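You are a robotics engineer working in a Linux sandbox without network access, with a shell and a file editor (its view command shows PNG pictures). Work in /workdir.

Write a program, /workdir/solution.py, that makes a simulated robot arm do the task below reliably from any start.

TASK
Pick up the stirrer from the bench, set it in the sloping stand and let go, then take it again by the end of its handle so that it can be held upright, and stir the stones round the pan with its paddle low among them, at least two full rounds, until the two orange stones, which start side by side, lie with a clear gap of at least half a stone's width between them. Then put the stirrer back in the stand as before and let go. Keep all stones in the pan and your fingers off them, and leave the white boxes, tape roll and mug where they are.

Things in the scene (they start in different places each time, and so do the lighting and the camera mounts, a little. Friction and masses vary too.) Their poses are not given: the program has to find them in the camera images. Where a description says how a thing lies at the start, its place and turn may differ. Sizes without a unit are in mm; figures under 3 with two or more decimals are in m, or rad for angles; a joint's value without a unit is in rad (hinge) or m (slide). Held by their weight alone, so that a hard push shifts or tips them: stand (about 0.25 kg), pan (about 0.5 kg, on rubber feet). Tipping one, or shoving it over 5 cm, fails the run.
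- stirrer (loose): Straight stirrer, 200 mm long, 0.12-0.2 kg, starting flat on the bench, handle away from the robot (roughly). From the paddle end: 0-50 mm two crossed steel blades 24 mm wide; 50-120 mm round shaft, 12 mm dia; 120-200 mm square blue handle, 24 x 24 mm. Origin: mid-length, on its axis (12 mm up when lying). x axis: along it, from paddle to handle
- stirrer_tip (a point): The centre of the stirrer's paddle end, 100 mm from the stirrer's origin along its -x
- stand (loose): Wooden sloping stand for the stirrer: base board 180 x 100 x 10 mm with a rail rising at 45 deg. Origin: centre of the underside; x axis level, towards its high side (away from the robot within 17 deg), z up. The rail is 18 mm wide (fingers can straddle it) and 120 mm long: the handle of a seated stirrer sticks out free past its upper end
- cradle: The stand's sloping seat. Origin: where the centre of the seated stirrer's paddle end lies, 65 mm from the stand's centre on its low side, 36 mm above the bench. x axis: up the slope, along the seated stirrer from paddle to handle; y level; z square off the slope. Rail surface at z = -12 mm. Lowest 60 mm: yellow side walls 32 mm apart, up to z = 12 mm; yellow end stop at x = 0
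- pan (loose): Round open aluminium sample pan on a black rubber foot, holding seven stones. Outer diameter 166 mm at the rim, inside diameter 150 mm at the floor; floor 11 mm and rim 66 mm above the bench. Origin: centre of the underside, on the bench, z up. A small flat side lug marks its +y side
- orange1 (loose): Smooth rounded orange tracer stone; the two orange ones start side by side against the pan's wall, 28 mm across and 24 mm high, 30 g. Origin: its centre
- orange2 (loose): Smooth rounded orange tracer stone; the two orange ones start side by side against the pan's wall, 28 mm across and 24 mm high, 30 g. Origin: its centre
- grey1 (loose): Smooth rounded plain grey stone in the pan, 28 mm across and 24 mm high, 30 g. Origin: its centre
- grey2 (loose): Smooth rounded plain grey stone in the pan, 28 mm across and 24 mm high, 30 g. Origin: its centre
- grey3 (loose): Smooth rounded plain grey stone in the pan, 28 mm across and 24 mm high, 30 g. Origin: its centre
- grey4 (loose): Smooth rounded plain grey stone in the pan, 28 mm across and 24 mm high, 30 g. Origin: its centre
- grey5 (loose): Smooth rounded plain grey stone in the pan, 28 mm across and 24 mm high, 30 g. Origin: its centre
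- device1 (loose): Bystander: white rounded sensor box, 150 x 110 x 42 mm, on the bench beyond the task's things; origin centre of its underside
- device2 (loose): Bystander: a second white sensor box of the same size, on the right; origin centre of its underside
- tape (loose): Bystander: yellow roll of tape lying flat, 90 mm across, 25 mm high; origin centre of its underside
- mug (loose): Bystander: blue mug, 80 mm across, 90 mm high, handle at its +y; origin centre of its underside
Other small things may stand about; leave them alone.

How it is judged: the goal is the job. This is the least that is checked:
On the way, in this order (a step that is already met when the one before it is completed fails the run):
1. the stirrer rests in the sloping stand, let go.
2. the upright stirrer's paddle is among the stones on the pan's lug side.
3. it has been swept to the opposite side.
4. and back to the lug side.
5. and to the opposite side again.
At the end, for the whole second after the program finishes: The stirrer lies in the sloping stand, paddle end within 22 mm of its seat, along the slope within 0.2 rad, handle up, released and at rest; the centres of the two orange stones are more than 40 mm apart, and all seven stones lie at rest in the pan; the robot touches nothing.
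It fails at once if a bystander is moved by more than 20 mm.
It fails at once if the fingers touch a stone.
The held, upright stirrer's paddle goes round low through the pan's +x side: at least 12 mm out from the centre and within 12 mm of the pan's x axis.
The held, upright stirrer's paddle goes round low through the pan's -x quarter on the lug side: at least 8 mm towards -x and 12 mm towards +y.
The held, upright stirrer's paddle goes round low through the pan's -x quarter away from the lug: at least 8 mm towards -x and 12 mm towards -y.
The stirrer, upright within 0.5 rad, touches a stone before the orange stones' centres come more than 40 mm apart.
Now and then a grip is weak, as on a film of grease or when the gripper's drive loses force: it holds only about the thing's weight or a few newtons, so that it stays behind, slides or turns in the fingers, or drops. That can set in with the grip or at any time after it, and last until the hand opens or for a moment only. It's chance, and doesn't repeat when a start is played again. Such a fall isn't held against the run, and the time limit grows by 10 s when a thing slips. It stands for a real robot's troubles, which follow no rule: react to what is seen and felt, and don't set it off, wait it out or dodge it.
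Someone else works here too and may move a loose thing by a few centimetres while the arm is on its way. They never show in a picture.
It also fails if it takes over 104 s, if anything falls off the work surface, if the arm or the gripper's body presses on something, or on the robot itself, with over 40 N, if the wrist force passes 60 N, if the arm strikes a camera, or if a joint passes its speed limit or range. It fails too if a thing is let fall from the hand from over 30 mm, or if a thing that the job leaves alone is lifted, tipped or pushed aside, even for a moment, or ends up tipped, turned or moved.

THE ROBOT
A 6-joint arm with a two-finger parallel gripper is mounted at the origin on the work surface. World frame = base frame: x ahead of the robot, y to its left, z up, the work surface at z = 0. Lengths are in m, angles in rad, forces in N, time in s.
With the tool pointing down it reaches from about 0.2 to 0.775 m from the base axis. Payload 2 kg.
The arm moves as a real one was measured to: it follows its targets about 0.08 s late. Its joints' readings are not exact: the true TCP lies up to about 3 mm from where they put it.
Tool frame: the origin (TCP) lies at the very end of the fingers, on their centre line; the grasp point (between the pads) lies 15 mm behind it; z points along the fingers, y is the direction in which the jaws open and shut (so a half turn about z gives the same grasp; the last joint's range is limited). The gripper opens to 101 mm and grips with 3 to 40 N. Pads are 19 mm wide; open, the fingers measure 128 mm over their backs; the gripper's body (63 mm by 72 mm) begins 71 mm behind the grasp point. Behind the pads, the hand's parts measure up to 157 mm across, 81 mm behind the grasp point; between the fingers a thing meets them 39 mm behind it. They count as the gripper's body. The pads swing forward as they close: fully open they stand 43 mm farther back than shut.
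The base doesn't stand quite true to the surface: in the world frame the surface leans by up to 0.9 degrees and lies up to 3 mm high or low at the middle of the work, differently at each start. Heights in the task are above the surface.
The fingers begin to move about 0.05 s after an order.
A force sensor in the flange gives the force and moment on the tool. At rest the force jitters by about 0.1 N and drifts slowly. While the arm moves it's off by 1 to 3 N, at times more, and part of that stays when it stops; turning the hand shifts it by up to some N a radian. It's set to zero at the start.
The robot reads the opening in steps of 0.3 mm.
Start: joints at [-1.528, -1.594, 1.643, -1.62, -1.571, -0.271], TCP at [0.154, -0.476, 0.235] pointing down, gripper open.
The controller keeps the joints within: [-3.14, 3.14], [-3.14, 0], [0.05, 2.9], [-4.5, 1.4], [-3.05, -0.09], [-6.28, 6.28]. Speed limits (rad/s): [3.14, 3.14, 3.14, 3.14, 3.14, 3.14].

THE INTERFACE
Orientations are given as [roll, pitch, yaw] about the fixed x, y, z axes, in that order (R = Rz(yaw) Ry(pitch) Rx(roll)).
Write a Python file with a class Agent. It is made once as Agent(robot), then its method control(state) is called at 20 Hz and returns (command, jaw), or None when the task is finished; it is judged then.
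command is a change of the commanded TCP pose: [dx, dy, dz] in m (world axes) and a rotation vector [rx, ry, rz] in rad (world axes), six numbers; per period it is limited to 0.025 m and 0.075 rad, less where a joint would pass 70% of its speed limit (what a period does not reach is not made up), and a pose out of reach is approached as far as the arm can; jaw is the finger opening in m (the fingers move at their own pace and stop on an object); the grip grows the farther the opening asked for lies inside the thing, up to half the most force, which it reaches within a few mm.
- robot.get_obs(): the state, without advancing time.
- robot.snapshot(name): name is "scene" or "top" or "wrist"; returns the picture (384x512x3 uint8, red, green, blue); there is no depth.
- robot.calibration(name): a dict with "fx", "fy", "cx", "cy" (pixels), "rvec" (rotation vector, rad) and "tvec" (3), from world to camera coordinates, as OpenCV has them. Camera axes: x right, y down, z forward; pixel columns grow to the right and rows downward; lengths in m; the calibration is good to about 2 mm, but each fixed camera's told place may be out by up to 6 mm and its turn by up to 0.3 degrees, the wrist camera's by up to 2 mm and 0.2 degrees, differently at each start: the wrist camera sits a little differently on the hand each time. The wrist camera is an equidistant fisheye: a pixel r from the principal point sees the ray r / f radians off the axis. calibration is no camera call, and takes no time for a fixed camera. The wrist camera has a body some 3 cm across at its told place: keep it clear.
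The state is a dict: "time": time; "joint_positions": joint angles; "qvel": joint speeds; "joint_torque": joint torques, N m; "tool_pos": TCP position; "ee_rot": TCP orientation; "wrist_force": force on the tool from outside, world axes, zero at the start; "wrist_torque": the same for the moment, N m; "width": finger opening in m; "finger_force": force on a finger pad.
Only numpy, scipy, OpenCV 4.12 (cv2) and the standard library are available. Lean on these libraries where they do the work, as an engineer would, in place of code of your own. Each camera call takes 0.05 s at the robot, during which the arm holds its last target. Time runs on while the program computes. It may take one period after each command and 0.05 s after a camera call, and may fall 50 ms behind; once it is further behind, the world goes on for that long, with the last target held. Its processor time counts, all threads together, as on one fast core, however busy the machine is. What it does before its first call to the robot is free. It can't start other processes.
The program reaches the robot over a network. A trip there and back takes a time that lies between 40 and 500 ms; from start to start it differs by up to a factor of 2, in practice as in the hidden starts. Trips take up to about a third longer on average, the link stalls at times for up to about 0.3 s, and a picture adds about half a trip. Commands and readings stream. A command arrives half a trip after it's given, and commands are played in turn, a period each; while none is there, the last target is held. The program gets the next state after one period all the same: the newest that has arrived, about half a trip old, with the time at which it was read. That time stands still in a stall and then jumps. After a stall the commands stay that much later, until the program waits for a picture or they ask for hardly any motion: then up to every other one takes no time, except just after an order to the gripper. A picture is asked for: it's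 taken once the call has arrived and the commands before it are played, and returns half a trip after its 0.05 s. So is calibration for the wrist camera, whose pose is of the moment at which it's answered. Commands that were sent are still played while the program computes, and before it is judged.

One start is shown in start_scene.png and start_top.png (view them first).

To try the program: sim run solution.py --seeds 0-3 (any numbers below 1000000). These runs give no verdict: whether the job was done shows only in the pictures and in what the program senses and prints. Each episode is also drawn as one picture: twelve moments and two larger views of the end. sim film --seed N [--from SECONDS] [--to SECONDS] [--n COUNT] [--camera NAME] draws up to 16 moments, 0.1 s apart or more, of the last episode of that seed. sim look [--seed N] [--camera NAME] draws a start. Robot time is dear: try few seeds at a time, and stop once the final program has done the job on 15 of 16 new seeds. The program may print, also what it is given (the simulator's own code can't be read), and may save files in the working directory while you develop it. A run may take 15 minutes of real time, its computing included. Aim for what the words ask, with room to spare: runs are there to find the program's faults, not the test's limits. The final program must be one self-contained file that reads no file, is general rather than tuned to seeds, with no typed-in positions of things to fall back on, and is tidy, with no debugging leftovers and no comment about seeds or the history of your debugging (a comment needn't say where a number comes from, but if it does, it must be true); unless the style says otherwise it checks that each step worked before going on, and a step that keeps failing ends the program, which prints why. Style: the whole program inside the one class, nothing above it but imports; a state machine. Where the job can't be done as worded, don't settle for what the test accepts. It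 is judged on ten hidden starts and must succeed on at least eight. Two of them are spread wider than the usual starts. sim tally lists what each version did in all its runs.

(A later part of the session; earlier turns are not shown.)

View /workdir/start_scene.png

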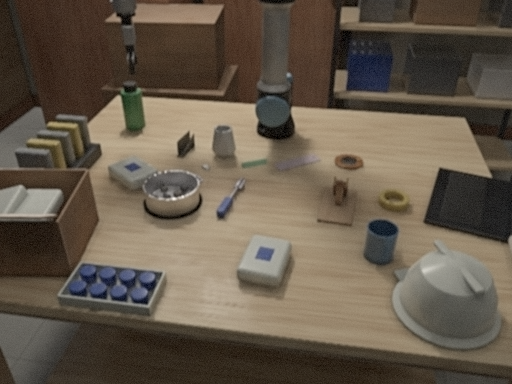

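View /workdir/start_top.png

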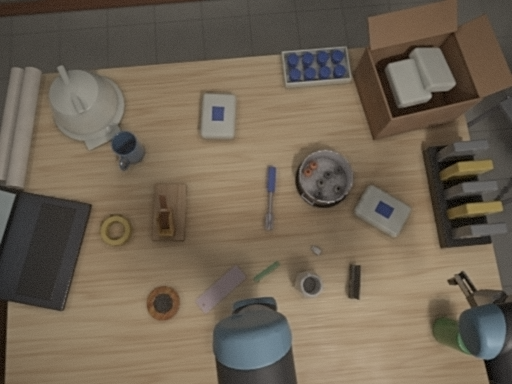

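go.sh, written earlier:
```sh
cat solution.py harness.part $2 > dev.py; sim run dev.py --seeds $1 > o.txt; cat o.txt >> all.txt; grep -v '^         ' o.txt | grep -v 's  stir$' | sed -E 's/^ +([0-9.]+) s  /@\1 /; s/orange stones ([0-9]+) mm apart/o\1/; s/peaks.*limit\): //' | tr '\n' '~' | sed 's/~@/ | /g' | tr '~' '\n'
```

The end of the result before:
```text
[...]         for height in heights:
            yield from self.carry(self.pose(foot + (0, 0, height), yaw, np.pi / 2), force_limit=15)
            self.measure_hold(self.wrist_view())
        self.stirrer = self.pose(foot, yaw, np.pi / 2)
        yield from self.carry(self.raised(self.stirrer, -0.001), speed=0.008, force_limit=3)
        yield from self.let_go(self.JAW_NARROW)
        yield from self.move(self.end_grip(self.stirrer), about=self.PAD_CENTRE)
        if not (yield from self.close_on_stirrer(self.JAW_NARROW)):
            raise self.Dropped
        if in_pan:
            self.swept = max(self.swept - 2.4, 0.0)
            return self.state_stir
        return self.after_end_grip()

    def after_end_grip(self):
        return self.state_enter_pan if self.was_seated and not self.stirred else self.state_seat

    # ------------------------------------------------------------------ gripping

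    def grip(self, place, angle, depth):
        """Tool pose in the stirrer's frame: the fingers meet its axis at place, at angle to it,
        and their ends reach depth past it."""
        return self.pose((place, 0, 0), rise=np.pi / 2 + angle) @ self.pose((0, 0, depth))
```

```bash
cd /workdir && sed -n 1,420p solution.py
```

```bash
cd /workdir && sed -n 420,820p solution.py
```

```bash
cd /workdir && sed -n 820,1250p solution.py; cat go.sh; cat harness.part
```

```text
import itertools
from collections import Counter
from types import SimpleNamespace

import cv2
import numpy as np
from scipy import ndimage
from scipy.cluster.vq import kmeans2
from scipy.optimize import least_squares
from scipy.spatial.transform import Rotation


class Agent:
    """Stirs the stones in the pan, regrasping the stirrer in its sloping stand.

    A state machine: each state_* method is a generator that yields one command per control
    period and returns the next state. The usual course is
        survey, inspect, take, seat, inspect, take, enter_pan, stir and part, leave_pan,
        seat, inspect, finish.
    A grip that slips leads to regrip, a dropped stirrer to look_around.
    The hand works with its camera on the paddle's side, so that the held stirrer and its goal
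    show in the same picture. Poses are 4x4 matrices.
    """

    # Places on the stirrer, from its paddle end, and angles between the fingers and its axis.
    HANDLE_MIDDLE, SIDE_PLACE, END_PLACE = 0.160, 0.131, 0.178
    SIDE_ANGLE, END_ANGLE = 1.1, 0.5
    JAW_WIDE, JAW_NARROW, JAW_SHUT = 0.050, 0.040, 0.008
    FIRM_FORCE = 14.0
    PAD_CENTRE = np.array([0, 0, -0.012])
    STANDING = 0.97  # least upward share of a standing stirrer's axis
    LABEL_HEIGHT = 0.042  # of the blue labels on the white boxes

    PAN_FLOOR, STONE_MIDDLE, STONE_TOP, PAN_RIM = 0.011, 0.024, 0.035, 0.066
    LUG_RADIUS = 0.105
    STIR_RADIUS, INNER_RADIUS, PART_RADIUS = 0.039, 0.033, 0.043
    STIR_HEIGHT = PAN_FLOOR + 0.006
    FULL_SWEEP = 2.75 * 2 * np.pi
    PARTED = 0.045  # between the orange stones' centres; half a stone's width of gap is 0.042

    # Per colour: the range of its contrast, a full difference in it, and the least edge step.
    COLOURS = dict(blue=(0.2, 0.45, 0.25, 0.04), steel=(0.06, 0.18, 0.12, 0.03),
                   yellow=(-0.1, 0.15, 0.1, 0.03), brown=(-0.02, 0.28, 0.07, 0.015))

    class Failure(Exception):
        """The job can't go on."""

    class Dropped(Exception):
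        """The stirrer has left the fingers."""

    class Slipping(Exception):
        """The stirrer is still in the fingers, but the grip is weak or has shifted."""

    def __init__(self, robot):
        cv2.setNumThreads(1)
        self.robot = robot
        self.build_models()
        self.obs = self.target = self.home = self.mount = self.lens = None
        self.jaw = self.JAW_NARROW
        self.stand = self.pan = self.stirrer = self.first_spot = None
        self.held = self.gripped = None  # the stirrer in the tool frame: now, and when it was taken
        self.views = []  # the pictures in which the free stirrer was measured
        self.decoys = np.zeros((0, 3))  # places of blue things other than the handle
        self.watch_force = False
        self.time_limit = 104.0
        self.oranges = None  # their last seen places relative to the pan's centre
        self.rest_moment = np.zeros(3)
        self.swept = 0.0
        self.was_seated = self.stirred = self.lost = False
        self.visits = Counter()
        self.machine = self.run()

    def control(self, state):
        self.obs = state
        return next(self.machine, None)

    def run(self):
        self.target = self.home = self.tool()
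        self.lens = self.robot.calibration("wrist")
        self.mount = np.linalg.inv(self.home) @ self.camera_pose(self.lens)
        state = self.state_survey
        try:
            while state:
                name = state.__name__.removeprefix("state_")
                self.visits[name] += 1
                if self.visits[name] > dict(stir=40, inspect=14, part=12, take=10).get(name, 7):
                    raise self.Failure(f"the step '{name}' keeps failing")
                self.report(name)
                try:
                    state = yield from state()
                except self.Slipping as slip:
                    self.note_slip(slip)
                    state = self.state_regrip
                except self.Dropped:
                    self.note_slip("the stirrer has left the fingers")
                    state = self.state_look_around
        except self.Failure as failure:
            self.report(f"giving up: {failure}")

    def report(self, text):
        print(f"{self.obs['time']:5.1f} s  {text}")

    def note_slip(self, what):
        self.report(f"slip: {what}")
        self.watch_force, self.time_limit = False, 114.0

    def time_left(self):
        return self.time_limit - self.obs["time"]

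    # ------------------------------------------------------------------ states

    def state_survey(self):
        """Finds the stand, the pan and the stirrer roughly, from above."""
        view = self.top_view()
        self.stand, self.pan = self.spot_stand(view), self.spot_pan(view)
        self.stirrer = self.spot_stirrer([view], heights=[0.012], supports=[0.012])
        if self.stand is None or self.pan is None or self.stirrer is None:
            self.report("the stand, the pan or the stirrer is not to be seen")
            yield from self.wait(4)
            return self.state_survey
        patches = self.unproject(view, self.blue_patches(view), self.LABEL_HEIGHT)
        self.decoys = patches[np.linalg.norm(patches - self.handle_middle(), axis=1) > 0.06]
        return self.state_inspect

    def state_look_around(self):
        """Finds a lost stirrer: still standing below the hand, or else from above, with the arm
        out of the picture if need be."""
        self.lost = True
        yield from self.let_go(self.JAW_WIDE)
        yield from self.rise_to(0.26)
        yield from self.settle()
        self.stirrer = self.spot_standing([self.wrist_view()], least=0.4)
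        if self.stirrer is not None:
            return self.state_inspect
        for parked in (False, True):
            if parked:
                yield from self.move(self.pose(self.home[:3, 3] + (0.05, 0.05, 0.03), rise=np.pi))
            view = self.top_view()
            for heights in ([0.015, 0.045, 0.075], [0.1, 0.12, 0.14, 0.16]):
                self.stirrer = self.spot_stirrer([view], heights, supports=[0.018], least=0.25 if parked else 0.45)
                if self.stirrer is not None:
                    return self.state_inspect
        raise self.Failure("the stirrer is nowhere to be seen")

    def state_inspect(self):
        """Measures the free stirrer from two sides, and whether it is seated in the stand."""
        guess = self.level(self.stirrer)
        slope = np.clip(self.rise_of(guess), 0, 0.9)
        near_side = np.copysign(1, (self.target - guess)[:3, 3] @ guess[:3, 1])
        self.views = []
        for side in (0.075 * near_side, -0.015 * near_side):
            viewpoint = self.plan_grip(guess, 0.11, self.side_angle(guess), 0.08 * slope - 0.18, offset=(-0.04, side, 0))
            viewpoint[2, 3] = max(viewpoint[2, 3], self.handle_middle()[2] + 0.07, 0.24 if self.lost else 0.15)
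            yield from self.move(self.within_reach(viewpoint), arch=0.12)
            self.views.append(self.wrist_view())
        stirrer = self.measure_stirrer(self.views)
        if stirrer is None:
            # It may have been moved between the two pictures; then the second one shows where to.
            self.stirrer = self.spot_stirrer(self.views[1:], [self.handle_middle()[2]], [guess[2, 3]], least=0.5)
            if self.lost or self.stirrer is None:
                return self.state_look_around
            self.lost = True
            return self.state_inspect
        self.stirrer, self.lost = stirrer, False
        if np.linalg.norm(self.turn_between(guess, self.level(stirrer))) > 0.9:
            return self.state_inspect
        if self.first_spot is None:
            self.first_spot = self.apply(stirrer, (0.06, 0, -0.012))
        if not self.is_seated():
            self.track_pan(self.views[1])
            if self.track_stand(self.views[0]) and (seated := self.measure_seated(self.views)) is not None:
                self.stirrer = seated
        if self.is_seated():
            self.was_seated = True
            self.report("the stirrer lies in the stand")
            return self.state_finish if self.stirred else self.state_take
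        if self.is_flat() and self.clearance(self.choose_grip()) < 0.004:
            return self.state_make_room
        return self.state_take

    def state_make_room(self):
        """Slides the lying stirrer away from a neighbour that is in the hand's way."""
        stirrer = self.level(self.stirrer)
        grips = [self.plan_grip(stirrer, place, angle, 0.005)
                 for place, angle in ((0.187, self.side_angle(stirrer)), (0.187, 1.55), (0.02, 1.6), (0.02, 1.9))]
        grip = max(grips, key=lambda T: min(self.clearance(T), 0.012))
        wanted = self.choose_grip()
        shifts = [self.pose(offset * wanted[:3, 1]) for offset in (0.02, -0.02, 0.035, -0.035, 0.05, -0.05)]
        shift = max(shifts, key=lambda T: min(self.clearance(T @ wanted), 0.014))
        self.jaw = self.JAW_NARROW
        yield from self.move(self.raised(grip, 0.07), settle=False)
        yield from self.move(self.raised(grip, 0.028), speed=0.06, force_limit=8, settle=False)
        if (yield from self.move(grip, speed=0.03, force_limit=6)):
            yield from self.set_jaw(self.JAW_SHUT)
            yield from self.move(shift @ self.raised(grip, 0.002), speed=0.05, force_limit=10)
            self.stirrer = shift @ self.stirrer
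            yield from self.set_jaw(self.JAW_NARROW)
        yield from self.rise_to(0.10)
        return self.state_inspect

    def state_take(self):
        """Grips the stirrer, lifts it a little and checks that it came along."""
        seated = self.is_seated()
        opening = self.jaw = self.JAW_NARROW if self.is_flat() else self.JAW_WIDE
        off = self.level(self.stirrer)[:3, 2]
        hover = self.pose(0.032 * off) @ self.choose_grip()
        yield from self.move(hover)
        if not self.recheck_stirrer(self.wrist_view()):
            self.report("the stirrer is not where it was")
            yield from self.rise_to(hover[2, 3] + 0.06)
            return self.state_inspect
        grip = self.choose_grip()
        if (yield from self.move(grip, speed=0.035, force_limit=7)) and (yield from self.close_on_stirrer(opening)):
            try:
                yield from self.move(self.pose(0.04 * off if seated else (0, 0, 0.03)) @ grip)
                self.check_hold()
                return self.after_end_grip() if seated or self.is_standing() else self.state_seat
            except self.Slipping as slip:
                self.note_slip(f"{slip}; putting the stirrer back")
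                yield from self.move(self.raised(grip, 0.002), speed=0.05, force_limit=8)
        yield from self.let_go(opening)
        yield from self.move(hover, settle=False)
        yield from self.rise_to(hover[2, 3] + 0.06)
        return self.state_inspect

    def state_seat(self):
        """Lays the held stirrer in the stand and lets go."""
        def in_cradle(along, off):
            return self.stand @ self.cradle @ self.pose((along, 0, off), rise=-0.03)

        def check_reach():
            if not self.reachable(in_cradle(0.008, 0.004) @ np.linalg.inv(self.held), spare=0.008):
                raise self.Slipping("the stand is out of reach with this grip")

        check_reach()
        yield from self.lift_clear()
        yield from self.move(self.stand_viewpoint(), about=self.held[:3, 3])
        first = self.check_hold()
        if not self.track_stand(first):
            yield from self.find_again()
            return self.state_seat
        yield from self.carry(in_cradle(-0.005, 0.042), arch=0.15)
        # This close above the rail, a stirrer that starts to slip is best laid down.
        self.watch_force = False
        second, before = self.check_hold(update=False, tolerance=2.5), self.stand
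        check_reach()
        if not self.track_stand(second) or np.linalg.norm((self.stand - before)[:3, 3]) > 0.009:
            self.report("the stand is not where it was")
            return self.state_seat
        self.stand, _ = self.refine(self.stand_model, [first, second], before,
                                    self.stand_model["spread"], reaches=(5, 3))
        yield from self.carry(in_cradle(0.008, 0.031), settle=False)
        free = yield from self.carry(in_cradle(0.008, 0.004), speed=0.03, force_limit=6)
        if not free and np.linalg.norm((self.tool() @ self.held - in_cradle(0.008, 0.004))[:3, 3]) > 0.01:
            self.report("the paddle met the stand too early")
            yield from self.carry(in_cradle(0.008, 0.04))
            return self.state_seat
        self.stirrer = self.seated_pose()
        yield from self.let_go(self.JAW_WIDE)
        yield from self.move(self.pose(0.045 * self.stirrer[:3, 2] + (0, 0, 0.02)) @ self.target, settle=False)
        return self.state_inspect

    def state_enter_pan(self):
        """Turns the stirrer upright and lowers its paddle into a gap between the stones."""
        def upright(x, y, z):
            return self.pose(self.pan[:3, 3] + (x, y, z), self.pan_bearing(), np.pi / 2)

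        tip = self.apply(self.target, self.held[:3, 3])
        yield from self.carry(self.pose((*tip[:2], max(tip[2], 0.125)), self.yaw_of(self.target),
                                        max(self.rise_of(self.target @ self.held), 1.1)), settle=False)
        yield from self.move(self.pan_viewpoint(), about=self.held[:3, 3])
        view = self.check_hold()
        if not self.track_pan(view):
            yield from self.find_again()
            return self.state_enter_pan
        self.track_oranges(view)
        gap, before = self.find_gap(view), self.pan
        yield from self.carry(upright(*gap, self.PAN_RIM + 0.012), arch=0.1)
        view = self.check_hold(update=False)
        if not self.track_pan(view) or np.linalg.norm((self.pan - before)[:3, 3]) > 0.008:
            self.report("the pan is not where it was")
            return self.state_enter_pan
        yield from self.carry(upright(*gap, self.STONE_TOP + 0.005))
        self.rest_moment = self.contact_moment()
        for height, speed in ((self.STONE_TOP - 0.006, 0.012), (self.STIR_HEIGHT, 0.02)):
            if not (yield from self.carry(upright(*gap, height), speed=speed, force_limit=4, settle=False)):
                self.report("the paddle came down on a stone")
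                return self.state_enter_pan
        if self.swept < self.FULL_SWEEP:  # an interrupted round doesn't count
            self.swept = max(self.swept - 2 * np.pi, 0.0)
        return self.state_stir

    def state_stir(self):
        """Checks the grip, the pan and the orange stones, and stirs on by part of a round."""
        yield from self.look_into_pan()
        parted = self.are_parted(margin=0.011)
        if self.swept >= self.FULL_SWEEP and (parted or self.oranges is None) or self.time_left() < 17:
            return self.state_leave_pan
        angle = self.paddle_polar()[1]
        # One of the stops in each round is on the robot's side, from where the whole pan shows.
        stride = (self.pan_bearing() + np.pi - angle - 1.0) % (2 * np.pi / 3) + 1.0
        if parted or self.oranges is None or self.swept < self.FULL_SWEEP - 2 * np.pi:
            yield from self.sweep(self.STIR_RADIUS, stride, self.pan_bearing())
            return self.state_stir
        ahead = (self.orange_bearing() - angle + 0.9) % (2 * np.pi) - 0.9
        if ahead > stride + 0.7:
            yield from self.sweep(self.INNER_RADIUS, stride, self.pan_bearing())
            return self.state_stir
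        # Arrive with a blade pointing at the gap, and with the hand's turn centred on its usual heading.
        blade = self.orange_bearing() + 0.5 - self.pan_bearing()
        yaw = self.pan_bearing() + (blade + np.pi / 4) % (np.pi / 2) - np.pi / 4 - 0.5
        yield from self.sweep(self.INNER_RADIUS, ahead, yaw)
        return self.state_part

    def state_part(self):
        """Puts one blade between the orange stones and carries the leading one on round the wall."""
        yield from self.look_into_pan()
        _, angle, _, yaw, _ = self.paddle_polar()
        ahead = (self.orange_bearing() - angle + np.pi) % (2 * np.pi) - np.pi
        if abs(ahead) > 0.3:
            return self.state_stir
        outermost = np.linalg.norm(self.oranges, axis=1).max()
        radius = min(self.PART_RADIUS, outermost + 0.004)
        yield from self.sweep(radius, ahead, yaw)
        yield from self.sweep(radius + 0.003, 0.8, yaw + 1.0)
        yield from self.sweep(self.INNER_RADIUS, 0.0, yaw + 1.0)
        self.oranges = None
        return self.state_stir

    def state_leave_pan(self):
        """Lifts the paddle out and checks the result with the whole pan in view."""
        yield from self.lift_clear()
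        yield from self.move(self.pan_viewpoint(), about=self.held[:3, 3])
        view = self.check_hold()
        if self.track_pan(view):
            self.track_oranges(view)
        self.report(f"{self.swept / (2 * np.pi):.1f} rounds stirred")
        if not self.are_parted(margin=0.004) and self.time_left() > 24:
            return self.state_enter_pan
        self.stirred = True
        return self.state_seat

    def state_finish(self):
        """Checks from above that the orange stones have stayed apart."""
        yield from self.settle()
        view = self.top_view()
        if self.track_pan(view):
            self.track_oranges(view)
        if self.swept >= self.FULL_SWEEP and self.are_parted():
            self.report("done")
            return None
        if self.time_left() < 32:
            raise self.Failure("no time is left to finish the stirring")
        self.stirred = False
        return self.state_take

    def state_regrip(self):
        """Stands a slipping stirrer on its paddle end, in the pan or on the bench, and grips it afresh."""
        self.watch_force = False
        yield from self.settle()
        self.measure_hold(self.wrist_view())
        tip = self.apply(self.target, self.held[:3, 3])
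        in_pan = self.paddle_polar()[0] < 0.075 and tip[2] < self.pan[2, 3] + self.STONE_TOP - 0.004
        yaw = self.yaw_of(self.target)
        if in_pan:
            foot = np.r_[tip[:2], self.pan[2, 3] + self.PAN_FLOOR]
            heights = [max(tip[2] - foot[2], 0.002)] * 2
        else:
            foot = (self.first_spot + (self.pan[:3, 3] + self.stand[:3, 3]) / 2) / 2
            yaw, heights = np.arctan2(foot[1], foot[0]), [0.09, 0.025, 0.008]
            standing = self.pose(foot, yaw, np.pi / 2) @ np.linalg.inv(self.held)
            if self.rise_of(standing) > np.pi + 0.8 or not self.reachable(standing):
                # Held so much from the side it can't be stood up, but it can be laid in the stand.
                self.gripped = self.held
                return self.state_seat
            yield from self.lift_clear()
        for height in heights:
            yield from self.carry(self.pose(foot + (0, 0, height), yaw, np.pi / 2), force_limit=15)
            self.measure_hold(self.wrist_view())
        self.stirrer = self.pose(foot, yaw, np.pi / 2)
        yield from self.carry(self.raised(self.stirrer, -0.001), speed=0.008, force_limit=3)
        yield from self.let_go(self.JAW_NARROW)
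        yield from self.move(self.end_grip(self.stirrer), about=self.PAD_CENTRE)
        if not (yield from self.close_on_stirrer(self.JAW_NARROW)):
            raise self.Dropped
        if in_pan:
            self.swept = max(self.swept - 2.4, 0.0)
            return self.state_stir
        return self.after_end_grip()

    def after_end_grip(self):
        return self.state_enter_pan if self.was_seated and not self.stirred else self.state_seat

    # ------------------------------------------------------------------ gripping

    def grip(self, place, angle, depth):
        """Tool pose in the stirrer's frame: the fingers meet its axis at place, at angle to it,
        and their ends reach depth past it."""
        return self.pose((place, 0, 0), rise=np.pi / 2 + angle) @ self.pose((0, 0, depth))

    def plan_grip(self, stirrer, place, angle, depth, offset=(0, 0, 0)):
        """The tool pose for a grip, offset in the tool frame, at the nearest angle that the arm reaches."""
        for change in sorted(np.arange(0.3 - angle, 2.2 - angle, 0.025), key=abs):
            T = stirrer @ self.grip(place, angle + change, depth) @ self.pose(offset)
            if self.reachable(self.raised(T, 0.02)):
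                return T
        raise self.Failure("the stirrer is out of reach")

    def choose_grip(self):
        """By the handle's end in the stand or standing; elsewhere as near the middle as there is room."""
        stirrer = self.squared(self.stirrer)
        if self.is_seated() or self.is_standing():
            return self.end_grip(stirrer)
        angle = self.side_angle(self.level(stirrer))
        places = [self.SIDE_PLACE] if self.is_flat() else (0.14, 0.155, 0.17, 0.185)
        grips = [self.plan_grip(stirrer, place, angle, 0.006) for place in places]
        return max(grips, key=lambda T: min(self.clearance(T), 0.008))

    def side_angle(self, stirrer):
        """The hand leans towards the handle's end, unless that takes it out over unknown clutter."""
```

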